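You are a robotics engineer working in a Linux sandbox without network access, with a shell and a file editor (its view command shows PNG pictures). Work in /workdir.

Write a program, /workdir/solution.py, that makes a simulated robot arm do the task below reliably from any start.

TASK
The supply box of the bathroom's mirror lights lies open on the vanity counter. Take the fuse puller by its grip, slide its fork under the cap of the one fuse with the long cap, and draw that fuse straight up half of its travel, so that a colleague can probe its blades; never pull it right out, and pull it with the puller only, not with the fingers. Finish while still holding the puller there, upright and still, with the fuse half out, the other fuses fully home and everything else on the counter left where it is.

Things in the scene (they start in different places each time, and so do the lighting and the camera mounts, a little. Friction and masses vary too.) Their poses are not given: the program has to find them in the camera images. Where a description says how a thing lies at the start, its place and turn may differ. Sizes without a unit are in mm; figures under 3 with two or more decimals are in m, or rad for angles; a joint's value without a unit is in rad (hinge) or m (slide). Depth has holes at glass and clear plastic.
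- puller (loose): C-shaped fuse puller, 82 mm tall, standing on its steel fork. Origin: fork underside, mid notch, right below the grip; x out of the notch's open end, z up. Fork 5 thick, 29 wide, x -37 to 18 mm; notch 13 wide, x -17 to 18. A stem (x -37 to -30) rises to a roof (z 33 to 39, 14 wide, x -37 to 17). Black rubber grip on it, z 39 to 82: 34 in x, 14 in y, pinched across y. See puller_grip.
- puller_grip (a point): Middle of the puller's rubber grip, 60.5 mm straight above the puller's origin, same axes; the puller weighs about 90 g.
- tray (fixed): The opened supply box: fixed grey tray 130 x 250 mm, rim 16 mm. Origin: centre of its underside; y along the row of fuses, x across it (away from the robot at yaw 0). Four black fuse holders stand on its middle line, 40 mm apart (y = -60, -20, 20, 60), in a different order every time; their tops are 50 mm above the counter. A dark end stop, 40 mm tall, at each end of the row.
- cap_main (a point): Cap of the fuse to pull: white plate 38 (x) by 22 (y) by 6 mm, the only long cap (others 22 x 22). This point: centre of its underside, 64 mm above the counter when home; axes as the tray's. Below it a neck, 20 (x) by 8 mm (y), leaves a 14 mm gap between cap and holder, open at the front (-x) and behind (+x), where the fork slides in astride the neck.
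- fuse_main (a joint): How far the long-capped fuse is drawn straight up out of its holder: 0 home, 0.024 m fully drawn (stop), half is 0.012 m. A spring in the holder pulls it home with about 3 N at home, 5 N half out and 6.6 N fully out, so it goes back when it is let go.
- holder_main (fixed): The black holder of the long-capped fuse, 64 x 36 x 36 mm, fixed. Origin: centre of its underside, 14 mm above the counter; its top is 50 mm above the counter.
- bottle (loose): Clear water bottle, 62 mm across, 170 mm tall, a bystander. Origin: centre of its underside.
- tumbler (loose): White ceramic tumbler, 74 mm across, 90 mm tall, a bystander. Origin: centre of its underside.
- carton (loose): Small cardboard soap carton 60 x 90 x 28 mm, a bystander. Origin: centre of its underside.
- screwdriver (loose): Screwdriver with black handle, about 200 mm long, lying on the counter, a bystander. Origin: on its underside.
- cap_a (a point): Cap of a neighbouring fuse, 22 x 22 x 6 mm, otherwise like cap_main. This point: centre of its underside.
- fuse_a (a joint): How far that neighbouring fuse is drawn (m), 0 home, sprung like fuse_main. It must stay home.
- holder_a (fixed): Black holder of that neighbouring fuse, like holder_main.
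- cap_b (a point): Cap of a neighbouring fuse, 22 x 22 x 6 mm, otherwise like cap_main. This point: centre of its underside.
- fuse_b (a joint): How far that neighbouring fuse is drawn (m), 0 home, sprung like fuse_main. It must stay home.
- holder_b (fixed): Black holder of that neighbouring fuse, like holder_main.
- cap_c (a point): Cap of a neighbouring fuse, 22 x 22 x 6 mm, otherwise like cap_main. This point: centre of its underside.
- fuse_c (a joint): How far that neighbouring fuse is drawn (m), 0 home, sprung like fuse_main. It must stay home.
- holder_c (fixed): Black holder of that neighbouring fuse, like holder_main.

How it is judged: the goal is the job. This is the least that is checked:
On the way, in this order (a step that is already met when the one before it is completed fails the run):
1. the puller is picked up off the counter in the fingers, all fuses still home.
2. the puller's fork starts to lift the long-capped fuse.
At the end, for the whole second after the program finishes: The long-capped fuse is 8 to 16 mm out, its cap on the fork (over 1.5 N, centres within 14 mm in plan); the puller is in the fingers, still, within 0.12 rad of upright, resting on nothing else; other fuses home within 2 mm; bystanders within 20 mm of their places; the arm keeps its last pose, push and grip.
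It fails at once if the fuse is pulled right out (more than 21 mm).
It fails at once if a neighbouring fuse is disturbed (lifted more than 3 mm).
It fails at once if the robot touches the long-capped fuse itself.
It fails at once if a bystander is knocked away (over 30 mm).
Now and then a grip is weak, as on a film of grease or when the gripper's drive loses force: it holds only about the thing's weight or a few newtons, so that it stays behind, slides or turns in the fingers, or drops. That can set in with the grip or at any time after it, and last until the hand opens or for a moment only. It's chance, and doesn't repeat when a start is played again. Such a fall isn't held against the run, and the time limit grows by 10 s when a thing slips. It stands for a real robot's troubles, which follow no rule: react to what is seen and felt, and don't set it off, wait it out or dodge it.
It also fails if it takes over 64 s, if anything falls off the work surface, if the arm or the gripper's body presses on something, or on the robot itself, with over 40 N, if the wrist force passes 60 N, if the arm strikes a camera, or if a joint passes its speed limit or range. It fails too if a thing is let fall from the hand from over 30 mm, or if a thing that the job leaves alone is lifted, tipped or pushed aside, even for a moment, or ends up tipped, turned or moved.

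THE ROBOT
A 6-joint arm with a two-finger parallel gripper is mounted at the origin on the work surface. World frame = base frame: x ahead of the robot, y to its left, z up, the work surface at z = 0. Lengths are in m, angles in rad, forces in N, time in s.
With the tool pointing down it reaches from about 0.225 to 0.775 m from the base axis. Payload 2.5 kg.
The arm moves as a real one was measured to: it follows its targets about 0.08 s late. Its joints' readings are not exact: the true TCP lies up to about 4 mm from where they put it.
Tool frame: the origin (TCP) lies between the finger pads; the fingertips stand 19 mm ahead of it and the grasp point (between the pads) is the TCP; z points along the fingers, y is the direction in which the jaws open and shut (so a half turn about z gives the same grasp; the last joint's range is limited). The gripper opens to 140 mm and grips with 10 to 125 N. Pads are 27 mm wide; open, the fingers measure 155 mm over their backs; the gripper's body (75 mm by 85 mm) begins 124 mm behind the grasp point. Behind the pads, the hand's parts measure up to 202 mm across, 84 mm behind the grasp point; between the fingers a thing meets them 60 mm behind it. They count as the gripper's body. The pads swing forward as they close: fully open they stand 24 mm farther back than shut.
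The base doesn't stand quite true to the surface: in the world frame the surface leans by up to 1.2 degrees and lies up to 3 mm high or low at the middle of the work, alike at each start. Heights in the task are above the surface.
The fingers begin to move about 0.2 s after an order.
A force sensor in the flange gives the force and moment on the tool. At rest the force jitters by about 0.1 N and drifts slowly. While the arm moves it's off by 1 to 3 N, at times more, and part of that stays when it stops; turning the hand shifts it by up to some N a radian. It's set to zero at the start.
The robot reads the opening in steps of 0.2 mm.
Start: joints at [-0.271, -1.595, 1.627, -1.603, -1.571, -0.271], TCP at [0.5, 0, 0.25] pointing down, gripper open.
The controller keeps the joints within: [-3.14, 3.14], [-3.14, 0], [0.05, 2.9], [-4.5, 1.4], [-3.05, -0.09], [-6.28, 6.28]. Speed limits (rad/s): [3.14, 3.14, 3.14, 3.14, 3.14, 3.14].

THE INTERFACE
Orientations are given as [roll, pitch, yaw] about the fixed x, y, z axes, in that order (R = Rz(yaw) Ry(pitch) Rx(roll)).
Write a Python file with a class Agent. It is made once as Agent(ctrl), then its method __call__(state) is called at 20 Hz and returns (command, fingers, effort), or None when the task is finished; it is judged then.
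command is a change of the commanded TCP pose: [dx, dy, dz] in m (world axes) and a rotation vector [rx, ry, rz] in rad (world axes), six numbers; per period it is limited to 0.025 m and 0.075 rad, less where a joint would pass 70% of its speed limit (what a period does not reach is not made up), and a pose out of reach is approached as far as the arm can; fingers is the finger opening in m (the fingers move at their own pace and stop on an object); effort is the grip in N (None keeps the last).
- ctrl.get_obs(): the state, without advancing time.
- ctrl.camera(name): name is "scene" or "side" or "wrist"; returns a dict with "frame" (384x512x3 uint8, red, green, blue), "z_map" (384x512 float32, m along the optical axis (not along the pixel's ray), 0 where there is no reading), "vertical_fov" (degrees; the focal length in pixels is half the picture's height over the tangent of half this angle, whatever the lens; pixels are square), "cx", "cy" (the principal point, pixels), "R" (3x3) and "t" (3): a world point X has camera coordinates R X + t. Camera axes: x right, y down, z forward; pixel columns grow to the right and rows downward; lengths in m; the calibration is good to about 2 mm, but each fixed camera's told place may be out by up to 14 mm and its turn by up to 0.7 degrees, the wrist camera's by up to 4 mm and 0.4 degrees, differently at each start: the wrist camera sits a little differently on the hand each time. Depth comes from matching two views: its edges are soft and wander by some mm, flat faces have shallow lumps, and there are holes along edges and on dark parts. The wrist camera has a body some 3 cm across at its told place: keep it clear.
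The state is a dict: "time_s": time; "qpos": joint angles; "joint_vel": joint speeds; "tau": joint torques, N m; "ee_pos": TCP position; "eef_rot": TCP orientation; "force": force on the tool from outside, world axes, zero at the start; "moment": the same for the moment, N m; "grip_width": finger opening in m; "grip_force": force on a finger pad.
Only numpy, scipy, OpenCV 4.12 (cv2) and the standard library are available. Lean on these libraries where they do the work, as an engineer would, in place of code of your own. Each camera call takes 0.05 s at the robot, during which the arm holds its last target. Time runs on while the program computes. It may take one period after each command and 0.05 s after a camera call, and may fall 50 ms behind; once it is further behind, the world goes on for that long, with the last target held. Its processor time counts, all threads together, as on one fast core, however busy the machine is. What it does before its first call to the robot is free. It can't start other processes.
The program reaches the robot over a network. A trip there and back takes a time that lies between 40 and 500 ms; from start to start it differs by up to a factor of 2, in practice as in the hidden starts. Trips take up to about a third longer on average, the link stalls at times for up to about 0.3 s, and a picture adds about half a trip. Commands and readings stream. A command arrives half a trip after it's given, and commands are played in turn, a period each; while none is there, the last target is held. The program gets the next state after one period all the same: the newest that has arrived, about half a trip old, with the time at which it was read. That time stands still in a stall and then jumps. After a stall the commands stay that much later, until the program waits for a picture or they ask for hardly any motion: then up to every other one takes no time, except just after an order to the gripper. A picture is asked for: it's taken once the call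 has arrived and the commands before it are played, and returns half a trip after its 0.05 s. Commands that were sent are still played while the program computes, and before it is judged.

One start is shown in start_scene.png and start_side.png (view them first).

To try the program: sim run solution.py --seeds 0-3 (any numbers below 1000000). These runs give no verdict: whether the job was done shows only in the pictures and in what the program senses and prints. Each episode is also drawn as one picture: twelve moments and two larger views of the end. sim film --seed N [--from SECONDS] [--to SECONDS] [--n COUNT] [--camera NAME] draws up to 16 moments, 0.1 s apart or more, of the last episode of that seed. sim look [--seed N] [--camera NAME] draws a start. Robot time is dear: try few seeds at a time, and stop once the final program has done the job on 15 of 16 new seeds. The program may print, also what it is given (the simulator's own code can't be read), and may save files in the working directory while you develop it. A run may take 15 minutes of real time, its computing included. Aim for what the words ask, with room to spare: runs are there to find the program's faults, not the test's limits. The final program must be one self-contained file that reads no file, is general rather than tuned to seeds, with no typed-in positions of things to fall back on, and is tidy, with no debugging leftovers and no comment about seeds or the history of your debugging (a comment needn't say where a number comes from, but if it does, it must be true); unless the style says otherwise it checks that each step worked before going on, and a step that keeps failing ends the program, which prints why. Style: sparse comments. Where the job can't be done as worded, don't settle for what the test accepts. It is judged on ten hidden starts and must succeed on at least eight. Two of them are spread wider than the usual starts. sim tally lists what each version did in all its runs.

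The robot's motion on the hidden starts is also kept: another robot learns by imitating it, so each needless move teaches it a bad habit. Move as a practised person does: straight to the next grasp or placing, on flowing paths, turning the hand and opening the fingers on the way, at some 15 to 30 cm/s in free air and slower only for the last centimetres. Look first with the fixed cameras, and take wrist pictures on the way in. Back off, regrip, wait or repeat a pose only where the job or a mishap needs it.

View /workdir/start_scene.png

View /workdir/start_side.png

```bash
cd /workdir; ls -la; sim --help; sim run --help; sim look --help; sim film --help; nproc; python3 -V
```

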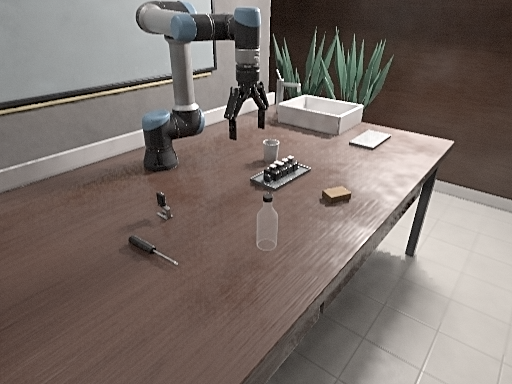

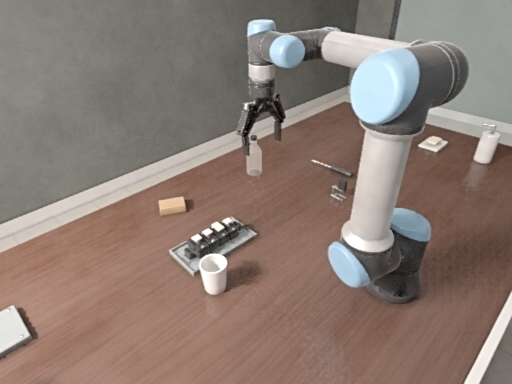

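```text
total 536
drwxr-xr-x  3 agent agent   4096 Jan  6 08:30 .
drwxr-xr-x 23 root  root    4096 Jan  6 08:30 ..
drwxr-xr-x  2 agent agent   4096 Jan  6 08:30 pics
-rw-r--r--  1 agent agent 284569 Jan  1  1970 start_scene.png
-rw-r--r--  1 agent agent 249361 Jan  1  1970 start_side.png
usage: sim [-h] {run,look,film,tally} ...

positional arguments:
  {run,look,film,tally}

options:
  -h, --help            show this help message and exit
usage: sim run [-h] [--seeds SEEDS] [--film] program

positional arguments:
  program

options:
  -h, --help     show this help message and exit
  --seeds SEEDS
  --film
usage: sim look [-h] [--seed SEED] [--camera CAMERA]

options:
  -h, --help       show this help message and exit
  --seed SEED
  --camera CAMERA
usage: sim film [-h] [--seed SEED] [--from START] [--to STOP] [--n N]
                [--camera CAMERA]

options:
  -h, --help       show this help message and exit
  --seed SEED
  --from START
  --to STOP
  --n N
  --camera CAMERA
4
Python 3.13.15
```

```bash
cd /workdir; mkdir -p d; cat > probe.py <<'E'
import numpy as np, pickle, time, os
class Agent:
    def __init__(s, ctrl):
        s.c=ctrl
    def __call__(s, st):
        d={'st':st}
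        for n in ('scene','side','wrist'):
            d[n]=s.c.camera(n); print(n, s.c.get_obs()['time_s'], {k:v for k,v in d[n].items() if k not in('frame','z_map')})
        print(st)
        i=len(os.listdir('/workdir/d'))
        pickle.dump(d,open(f'/workdir/d/p{i}.pkl','wb'))
        return None
E
sim run probe.py --seeds 0-0; ls d pics; sim tally
```

```bash
cd /workdir; sim look --seed 1; sim look --seed 1 --camera wrist; ls pics; python3 -c "import matplotlib, PIL"
```

```text
seed 0: ran (2.25 s)
  peaks (forces smoothed over 0.04 s; joint_speed as a share of its limit): {'wrist_N': 0.05, 'joint_speed': 0.0}
  printed:
    scene 0.2167 {'vertical_fov': 57.2935535646184, 'cx': 256.46388890481745, 'cy': 190.05083791844538, 'R': array([[ 0.78511619,  0.61924255,  0.01145541],
           [ 0.28907711, -0.35002784, -0.89101904],
           [-0.54774719,  0.70286497, -0.45382137]]), 't': array([-0.41068796, -0.09174009,  1.59084707])}
    side 0.5667 {'vertical_fov': 56.14454120951857, 'cx': 257.2743075737769, 'cy': 188.57384441735735, 'R': array([[-0.69777408, -0.71622277, -0.0116736 ],
           [-0.39153493,  0.39499515, -0.83107113],
           [ 0.59984309, -0.57532927, -0.55604361]]), 't': array([0.371704  , 0.26212436, 1.01951513])}
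    wrist 0.8667 {'vertical_fov': 60.37894609409879, 'cx': 256.17800423817425, 'cy': 190.9687070348679, 'R': array([[ 5.65321275e-04, -9.99999831e-01,  1.35983554e-04],
           [-9.69222751e-01, -5.14445233e-04,  2.46184880e-01],
           [-2.46184768e-01, -2.70971904e-04, -9.69222878e-01]]), 't': array([0.02336177, 0.45198158, 0.58485688])}
    {'time_s': 0.0, 'qpos': array([-0.271308, -1.5945  ,  1.627212, -1.6035  , -1.5708  , -0.271308]), 'joint_vel': array([ 9.18029349e-04, -7.93585683e-04, -2.22774137e-03, -7.82743179e-04,
           -2.21999387e-03, -9.74388745e-05]), 'tau': array([-2.33255833e-01, -2.24496112e+01, -2.37113965e+01, -2.70529060e+00,
           -1.65698795e-02,  2.13029578e-02]), 'ee_pos': array([5.00004502e-01, 1.75404743e-06, 2.50192960e-01]), 'eef_rot': array([3.14159135e+00, 9.00659955e-06, 9.40469924e-12]), 'force': array([0., 0., 0.]), 'moment': array([-4.76335004e-05, -6.70218568e-04,  4.05422182e-04]), 'grip_force': 0.0, 'grip_width': 0.14007}
1 run
d:
p0.pkl

pics:
version 1, probe.py: 1 runs, on seeds 0; peak wrist force 0 N, highest fall 0 mm, largest shift of a thing to be left alone 0 mm
The program as it stands hasn't run.
```

```text
picture: /workdir/pics/look_1.png
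picture: /workdir/pics/look_2.png
look_1.png
look_2.png
Traceback (most recent call last):
  File "<string>", line 1, in <module>
    import matplotlib, PIL
ModuleNotFoundError: No module named 'matplotlib'
```

View /workdir/pics/look_1.png

View /workdir/pics/look_2.png

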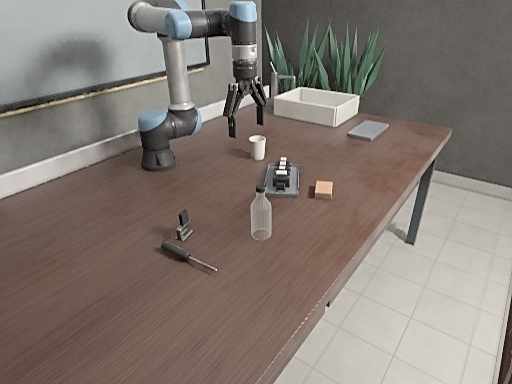

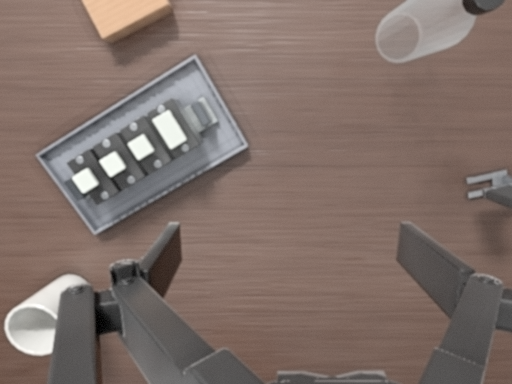

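```bash
cd /workdir; for s in 2 3 4 5 6 7 8 9 10 11 12 13; do sim look --seed $s --camera wrist; sim look --seed $s --camera scene;  sim look --seed $s --camera side; done >/dev/null; python3 -c "
import cv2,numpy as np
for k,n in enumerate(['w','sc','si']):
  im=[cv2.imread(f'pics/look_{3+3*i+k}.png') for i in range(12)]
  cv2.imwrite(f'm_{n}.png',np.vstack([np.hstack(im[r*4:r*4+4]) for r in range(3)]))
"
```

View /workdir/m_w.png

View /workdir/m_sc.png

View /workdir/m_si.png

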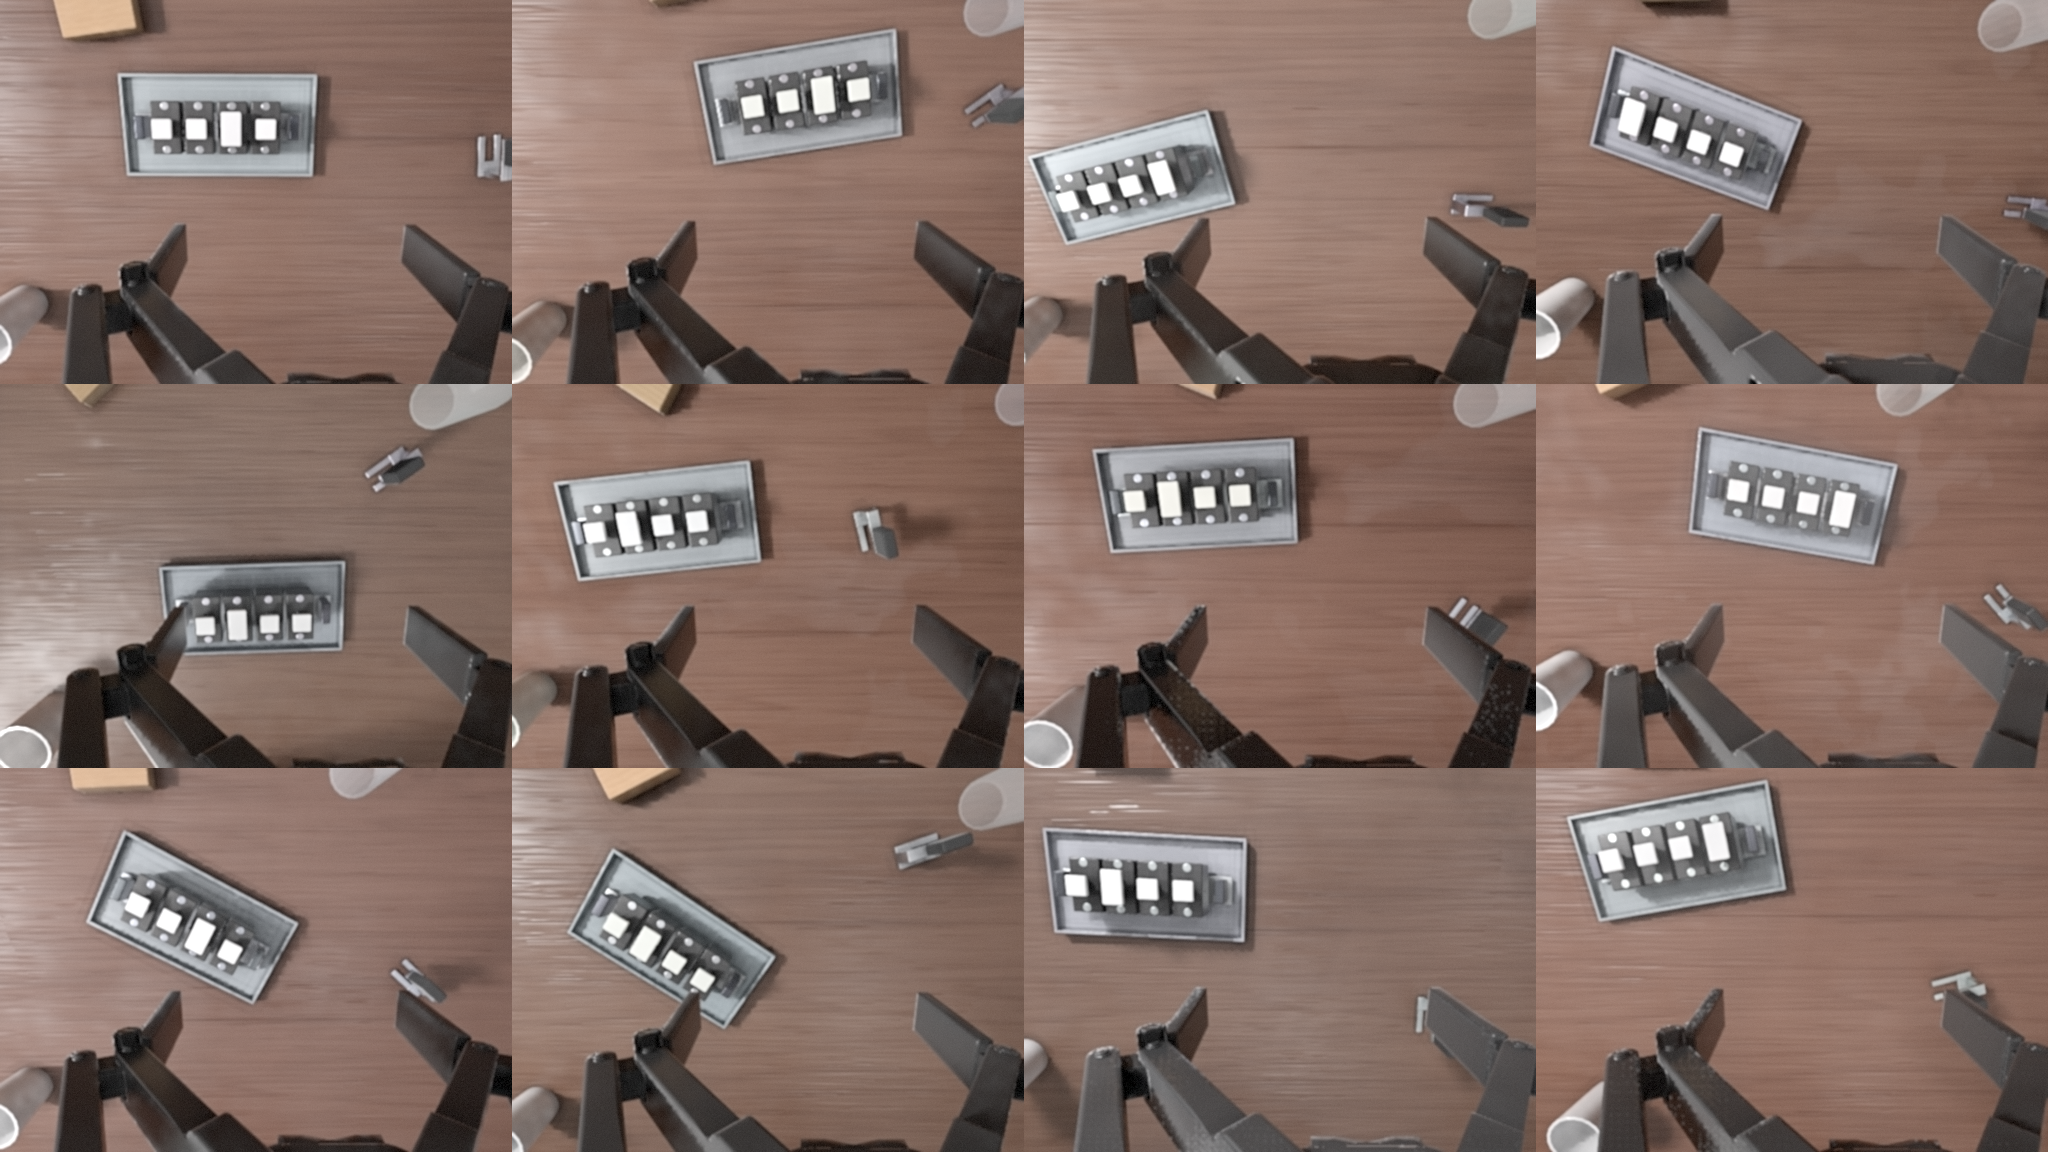

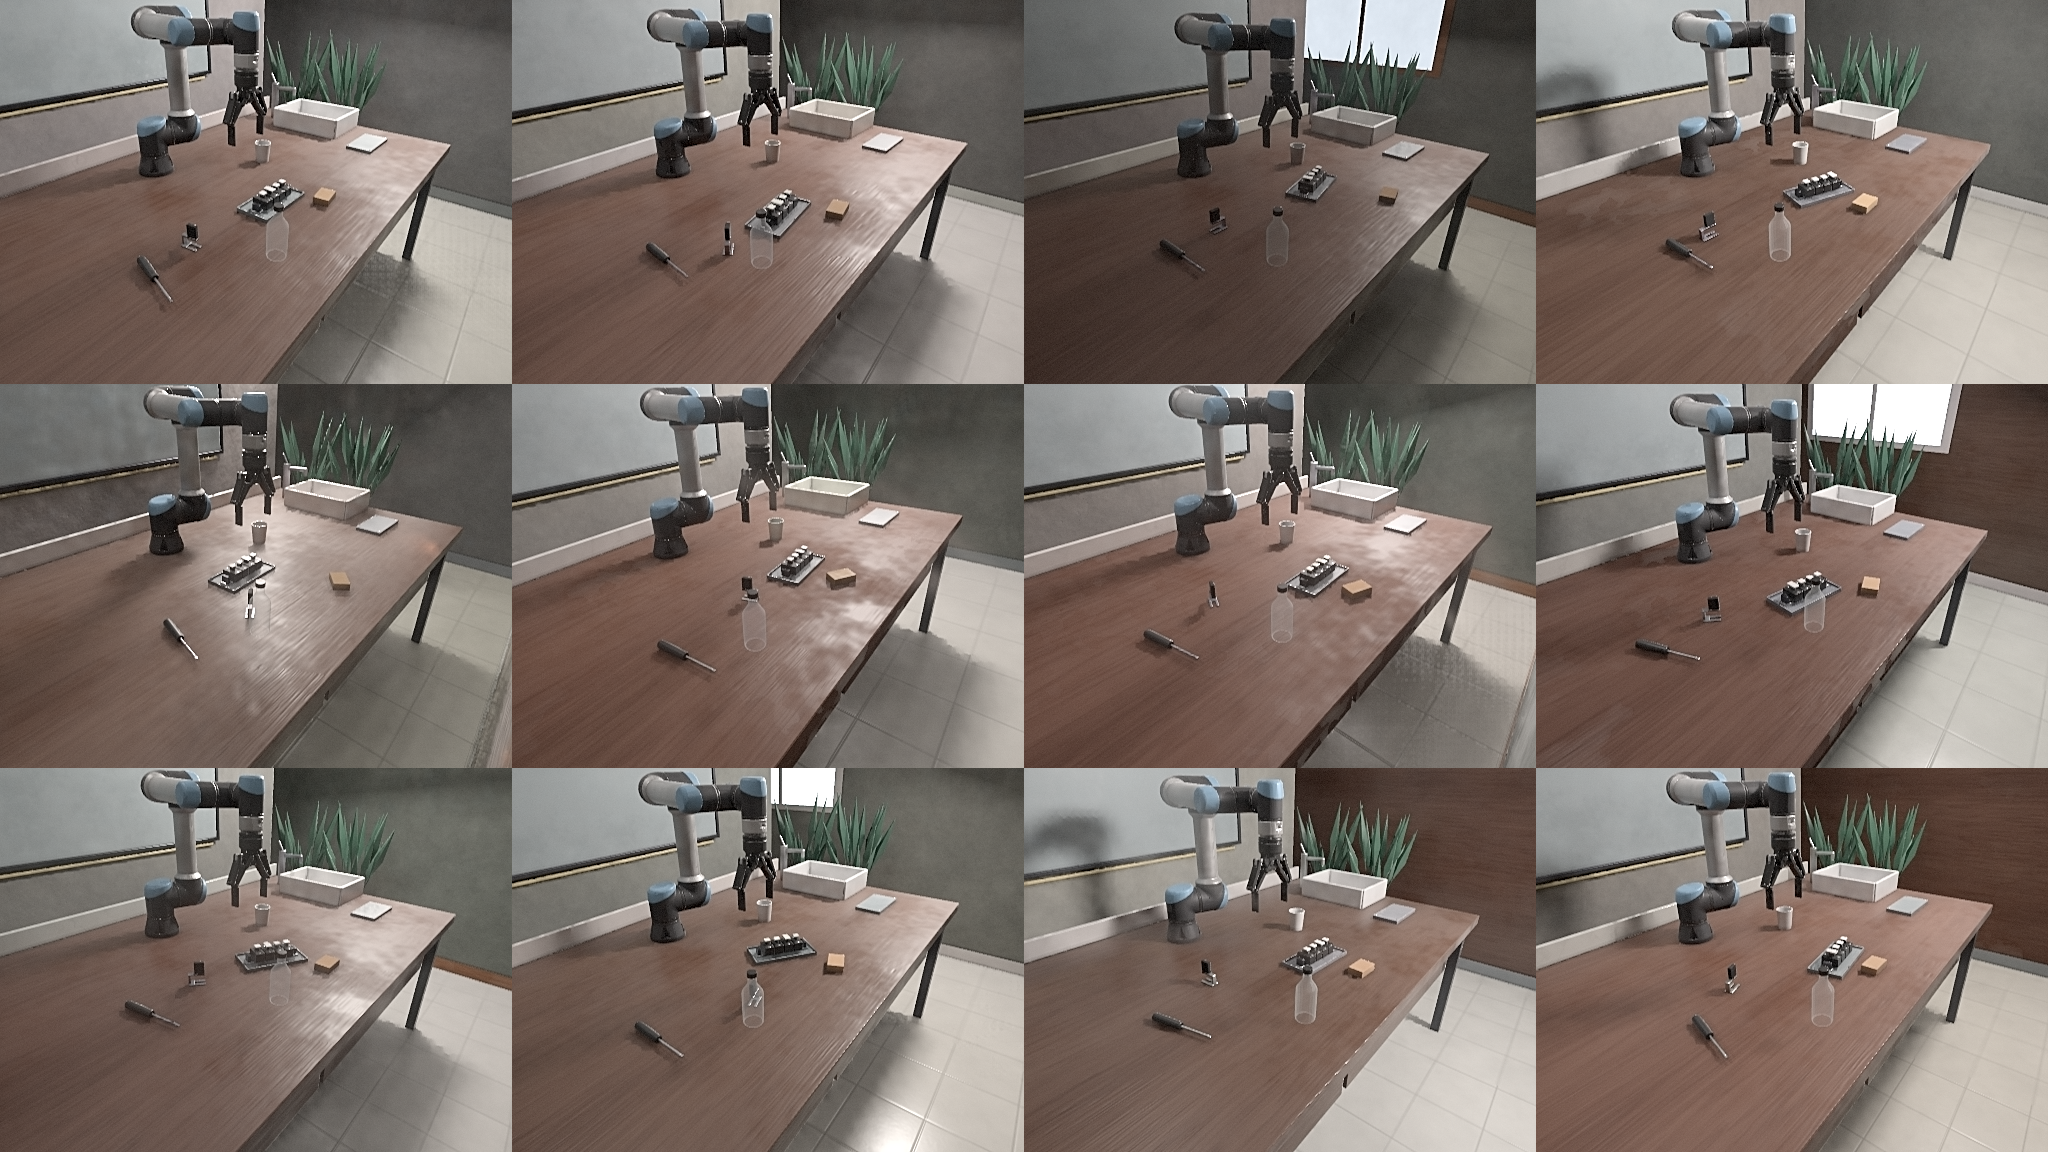

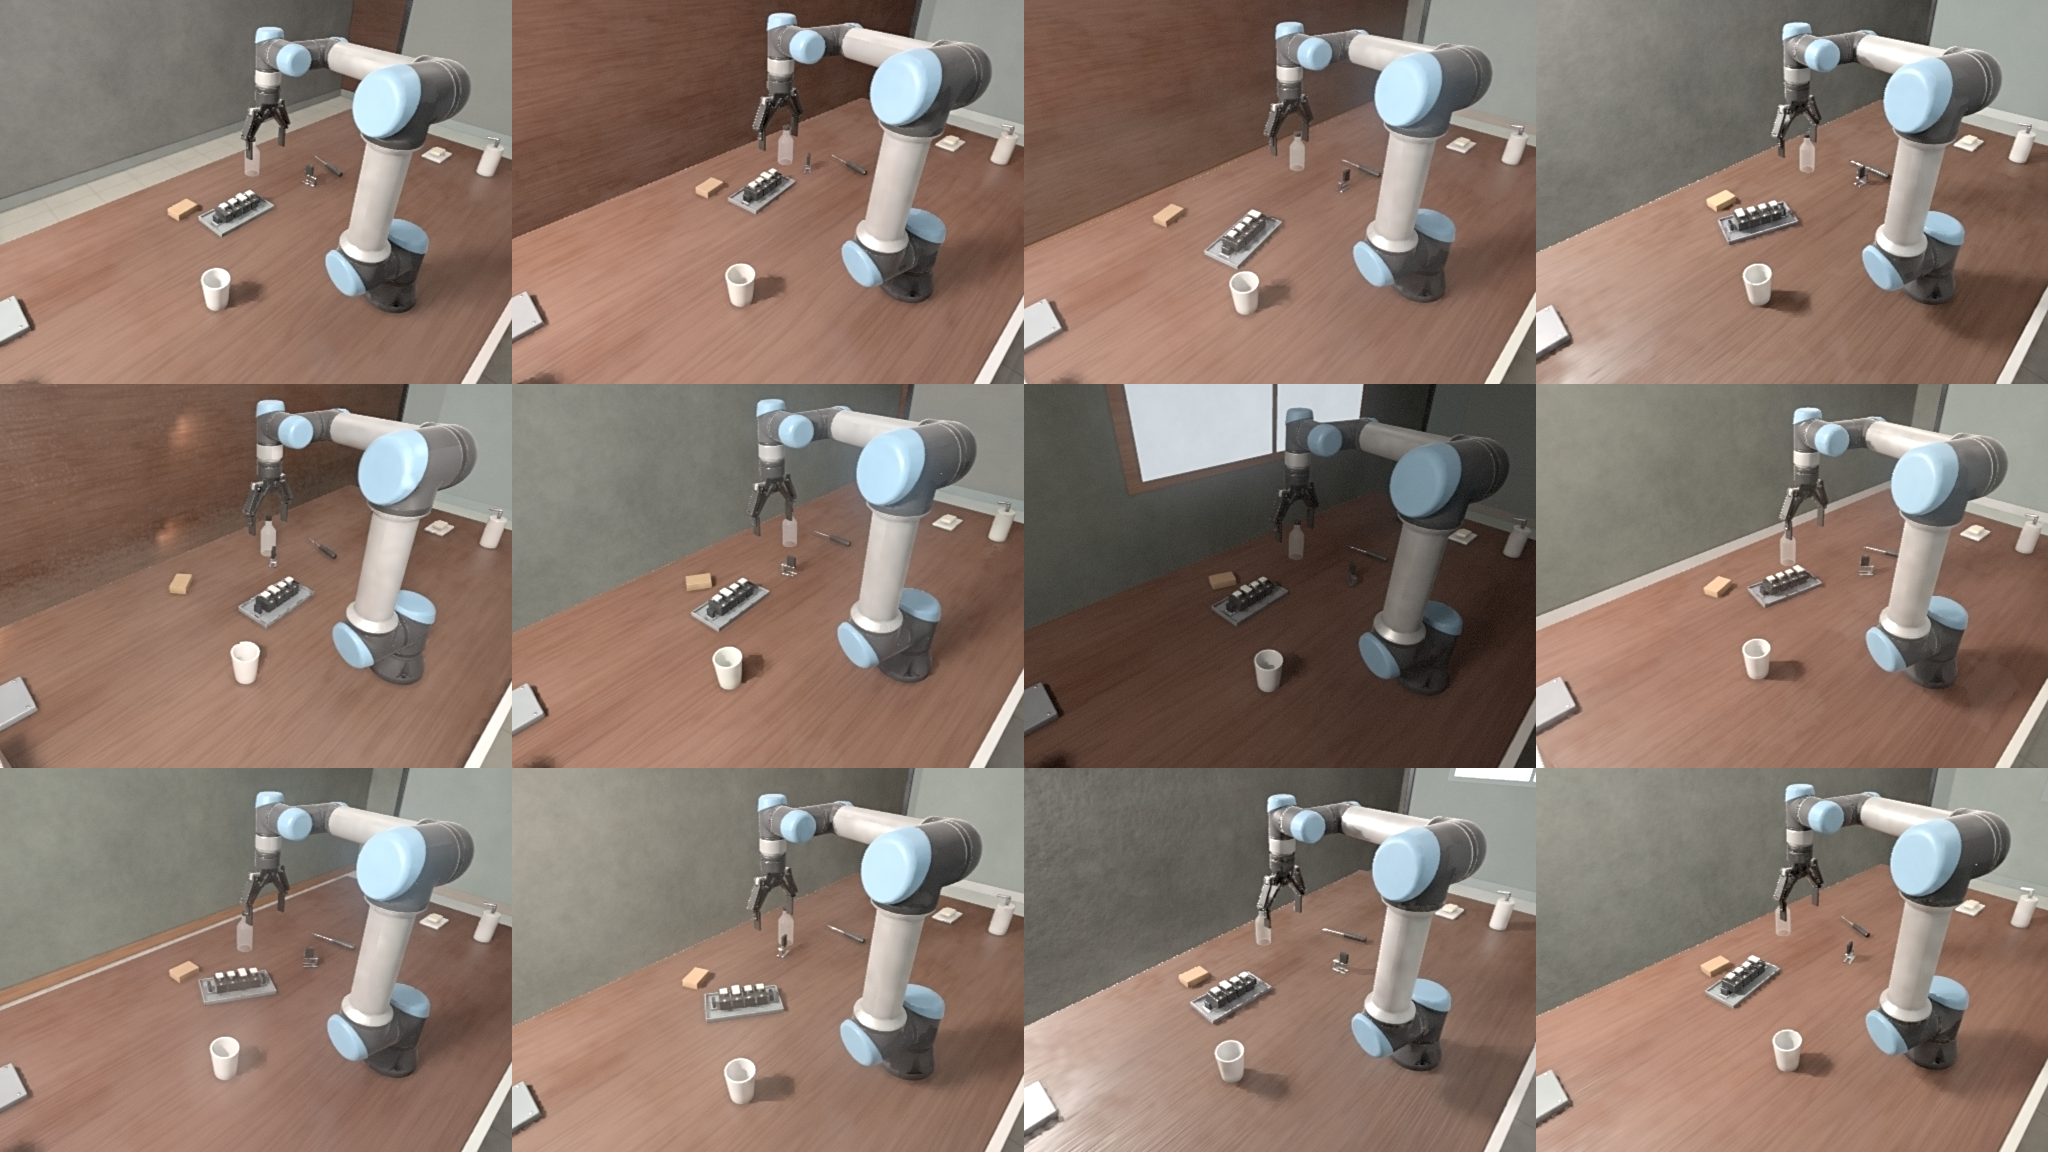

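```bash
cd /workdir; cat > u.py <<'E'
import numpy as np, cv2, pickle
def cloud(c):
    z=c['z_map']; f=192/np.tan(np.radians(c['vertical_fov'])/2)
    v,u=np.mgrid[:384,:512]
    P=np.stack([(u-c['cx'])/f*z,(v-c['cy'])/f*z,z],-1)
    return (P-c['t'])@c['R']
def hv(c,lo=-.02,hi=.1):
    P=cloud(c); h=cv2.applyColorMap(np.clip((P[...,2]-lo)/(hi-lo)*255,0,255).astype('u1'),cv2.COLORMAP_TURBO); h[c['z_map']==0]=255
    return h
E
python3 -c "
from u import *
d=pickle.load(open('d/p0.pkl','rb'))
r=[]
for n,(x,y,w,h) in dict(scene=(110,130,256,192),side=(140,120,256,192),wrist=(0,0,512,384)).items():
  a=d[n]['frame'][y:y+h,x:x+w,::-1]; b=hv(d[n])[y:y+h,x:x+w]
  r.append(np.hstack([cv2.resize(i,(768,576),interpolation=0) for i in (a,b)]))
  print(-d[n]['R'].T@d[n]['t'])
cv2.imwrite('v.png',np.vstack(r))
"
```

View /workdir/v.png

```text
[ 1.22033974 -0.89594681  0.64492284]
[-0.24955284  0.74924192  0.789078  ]
[0.58204048 0.02375277 0.45558246]
```

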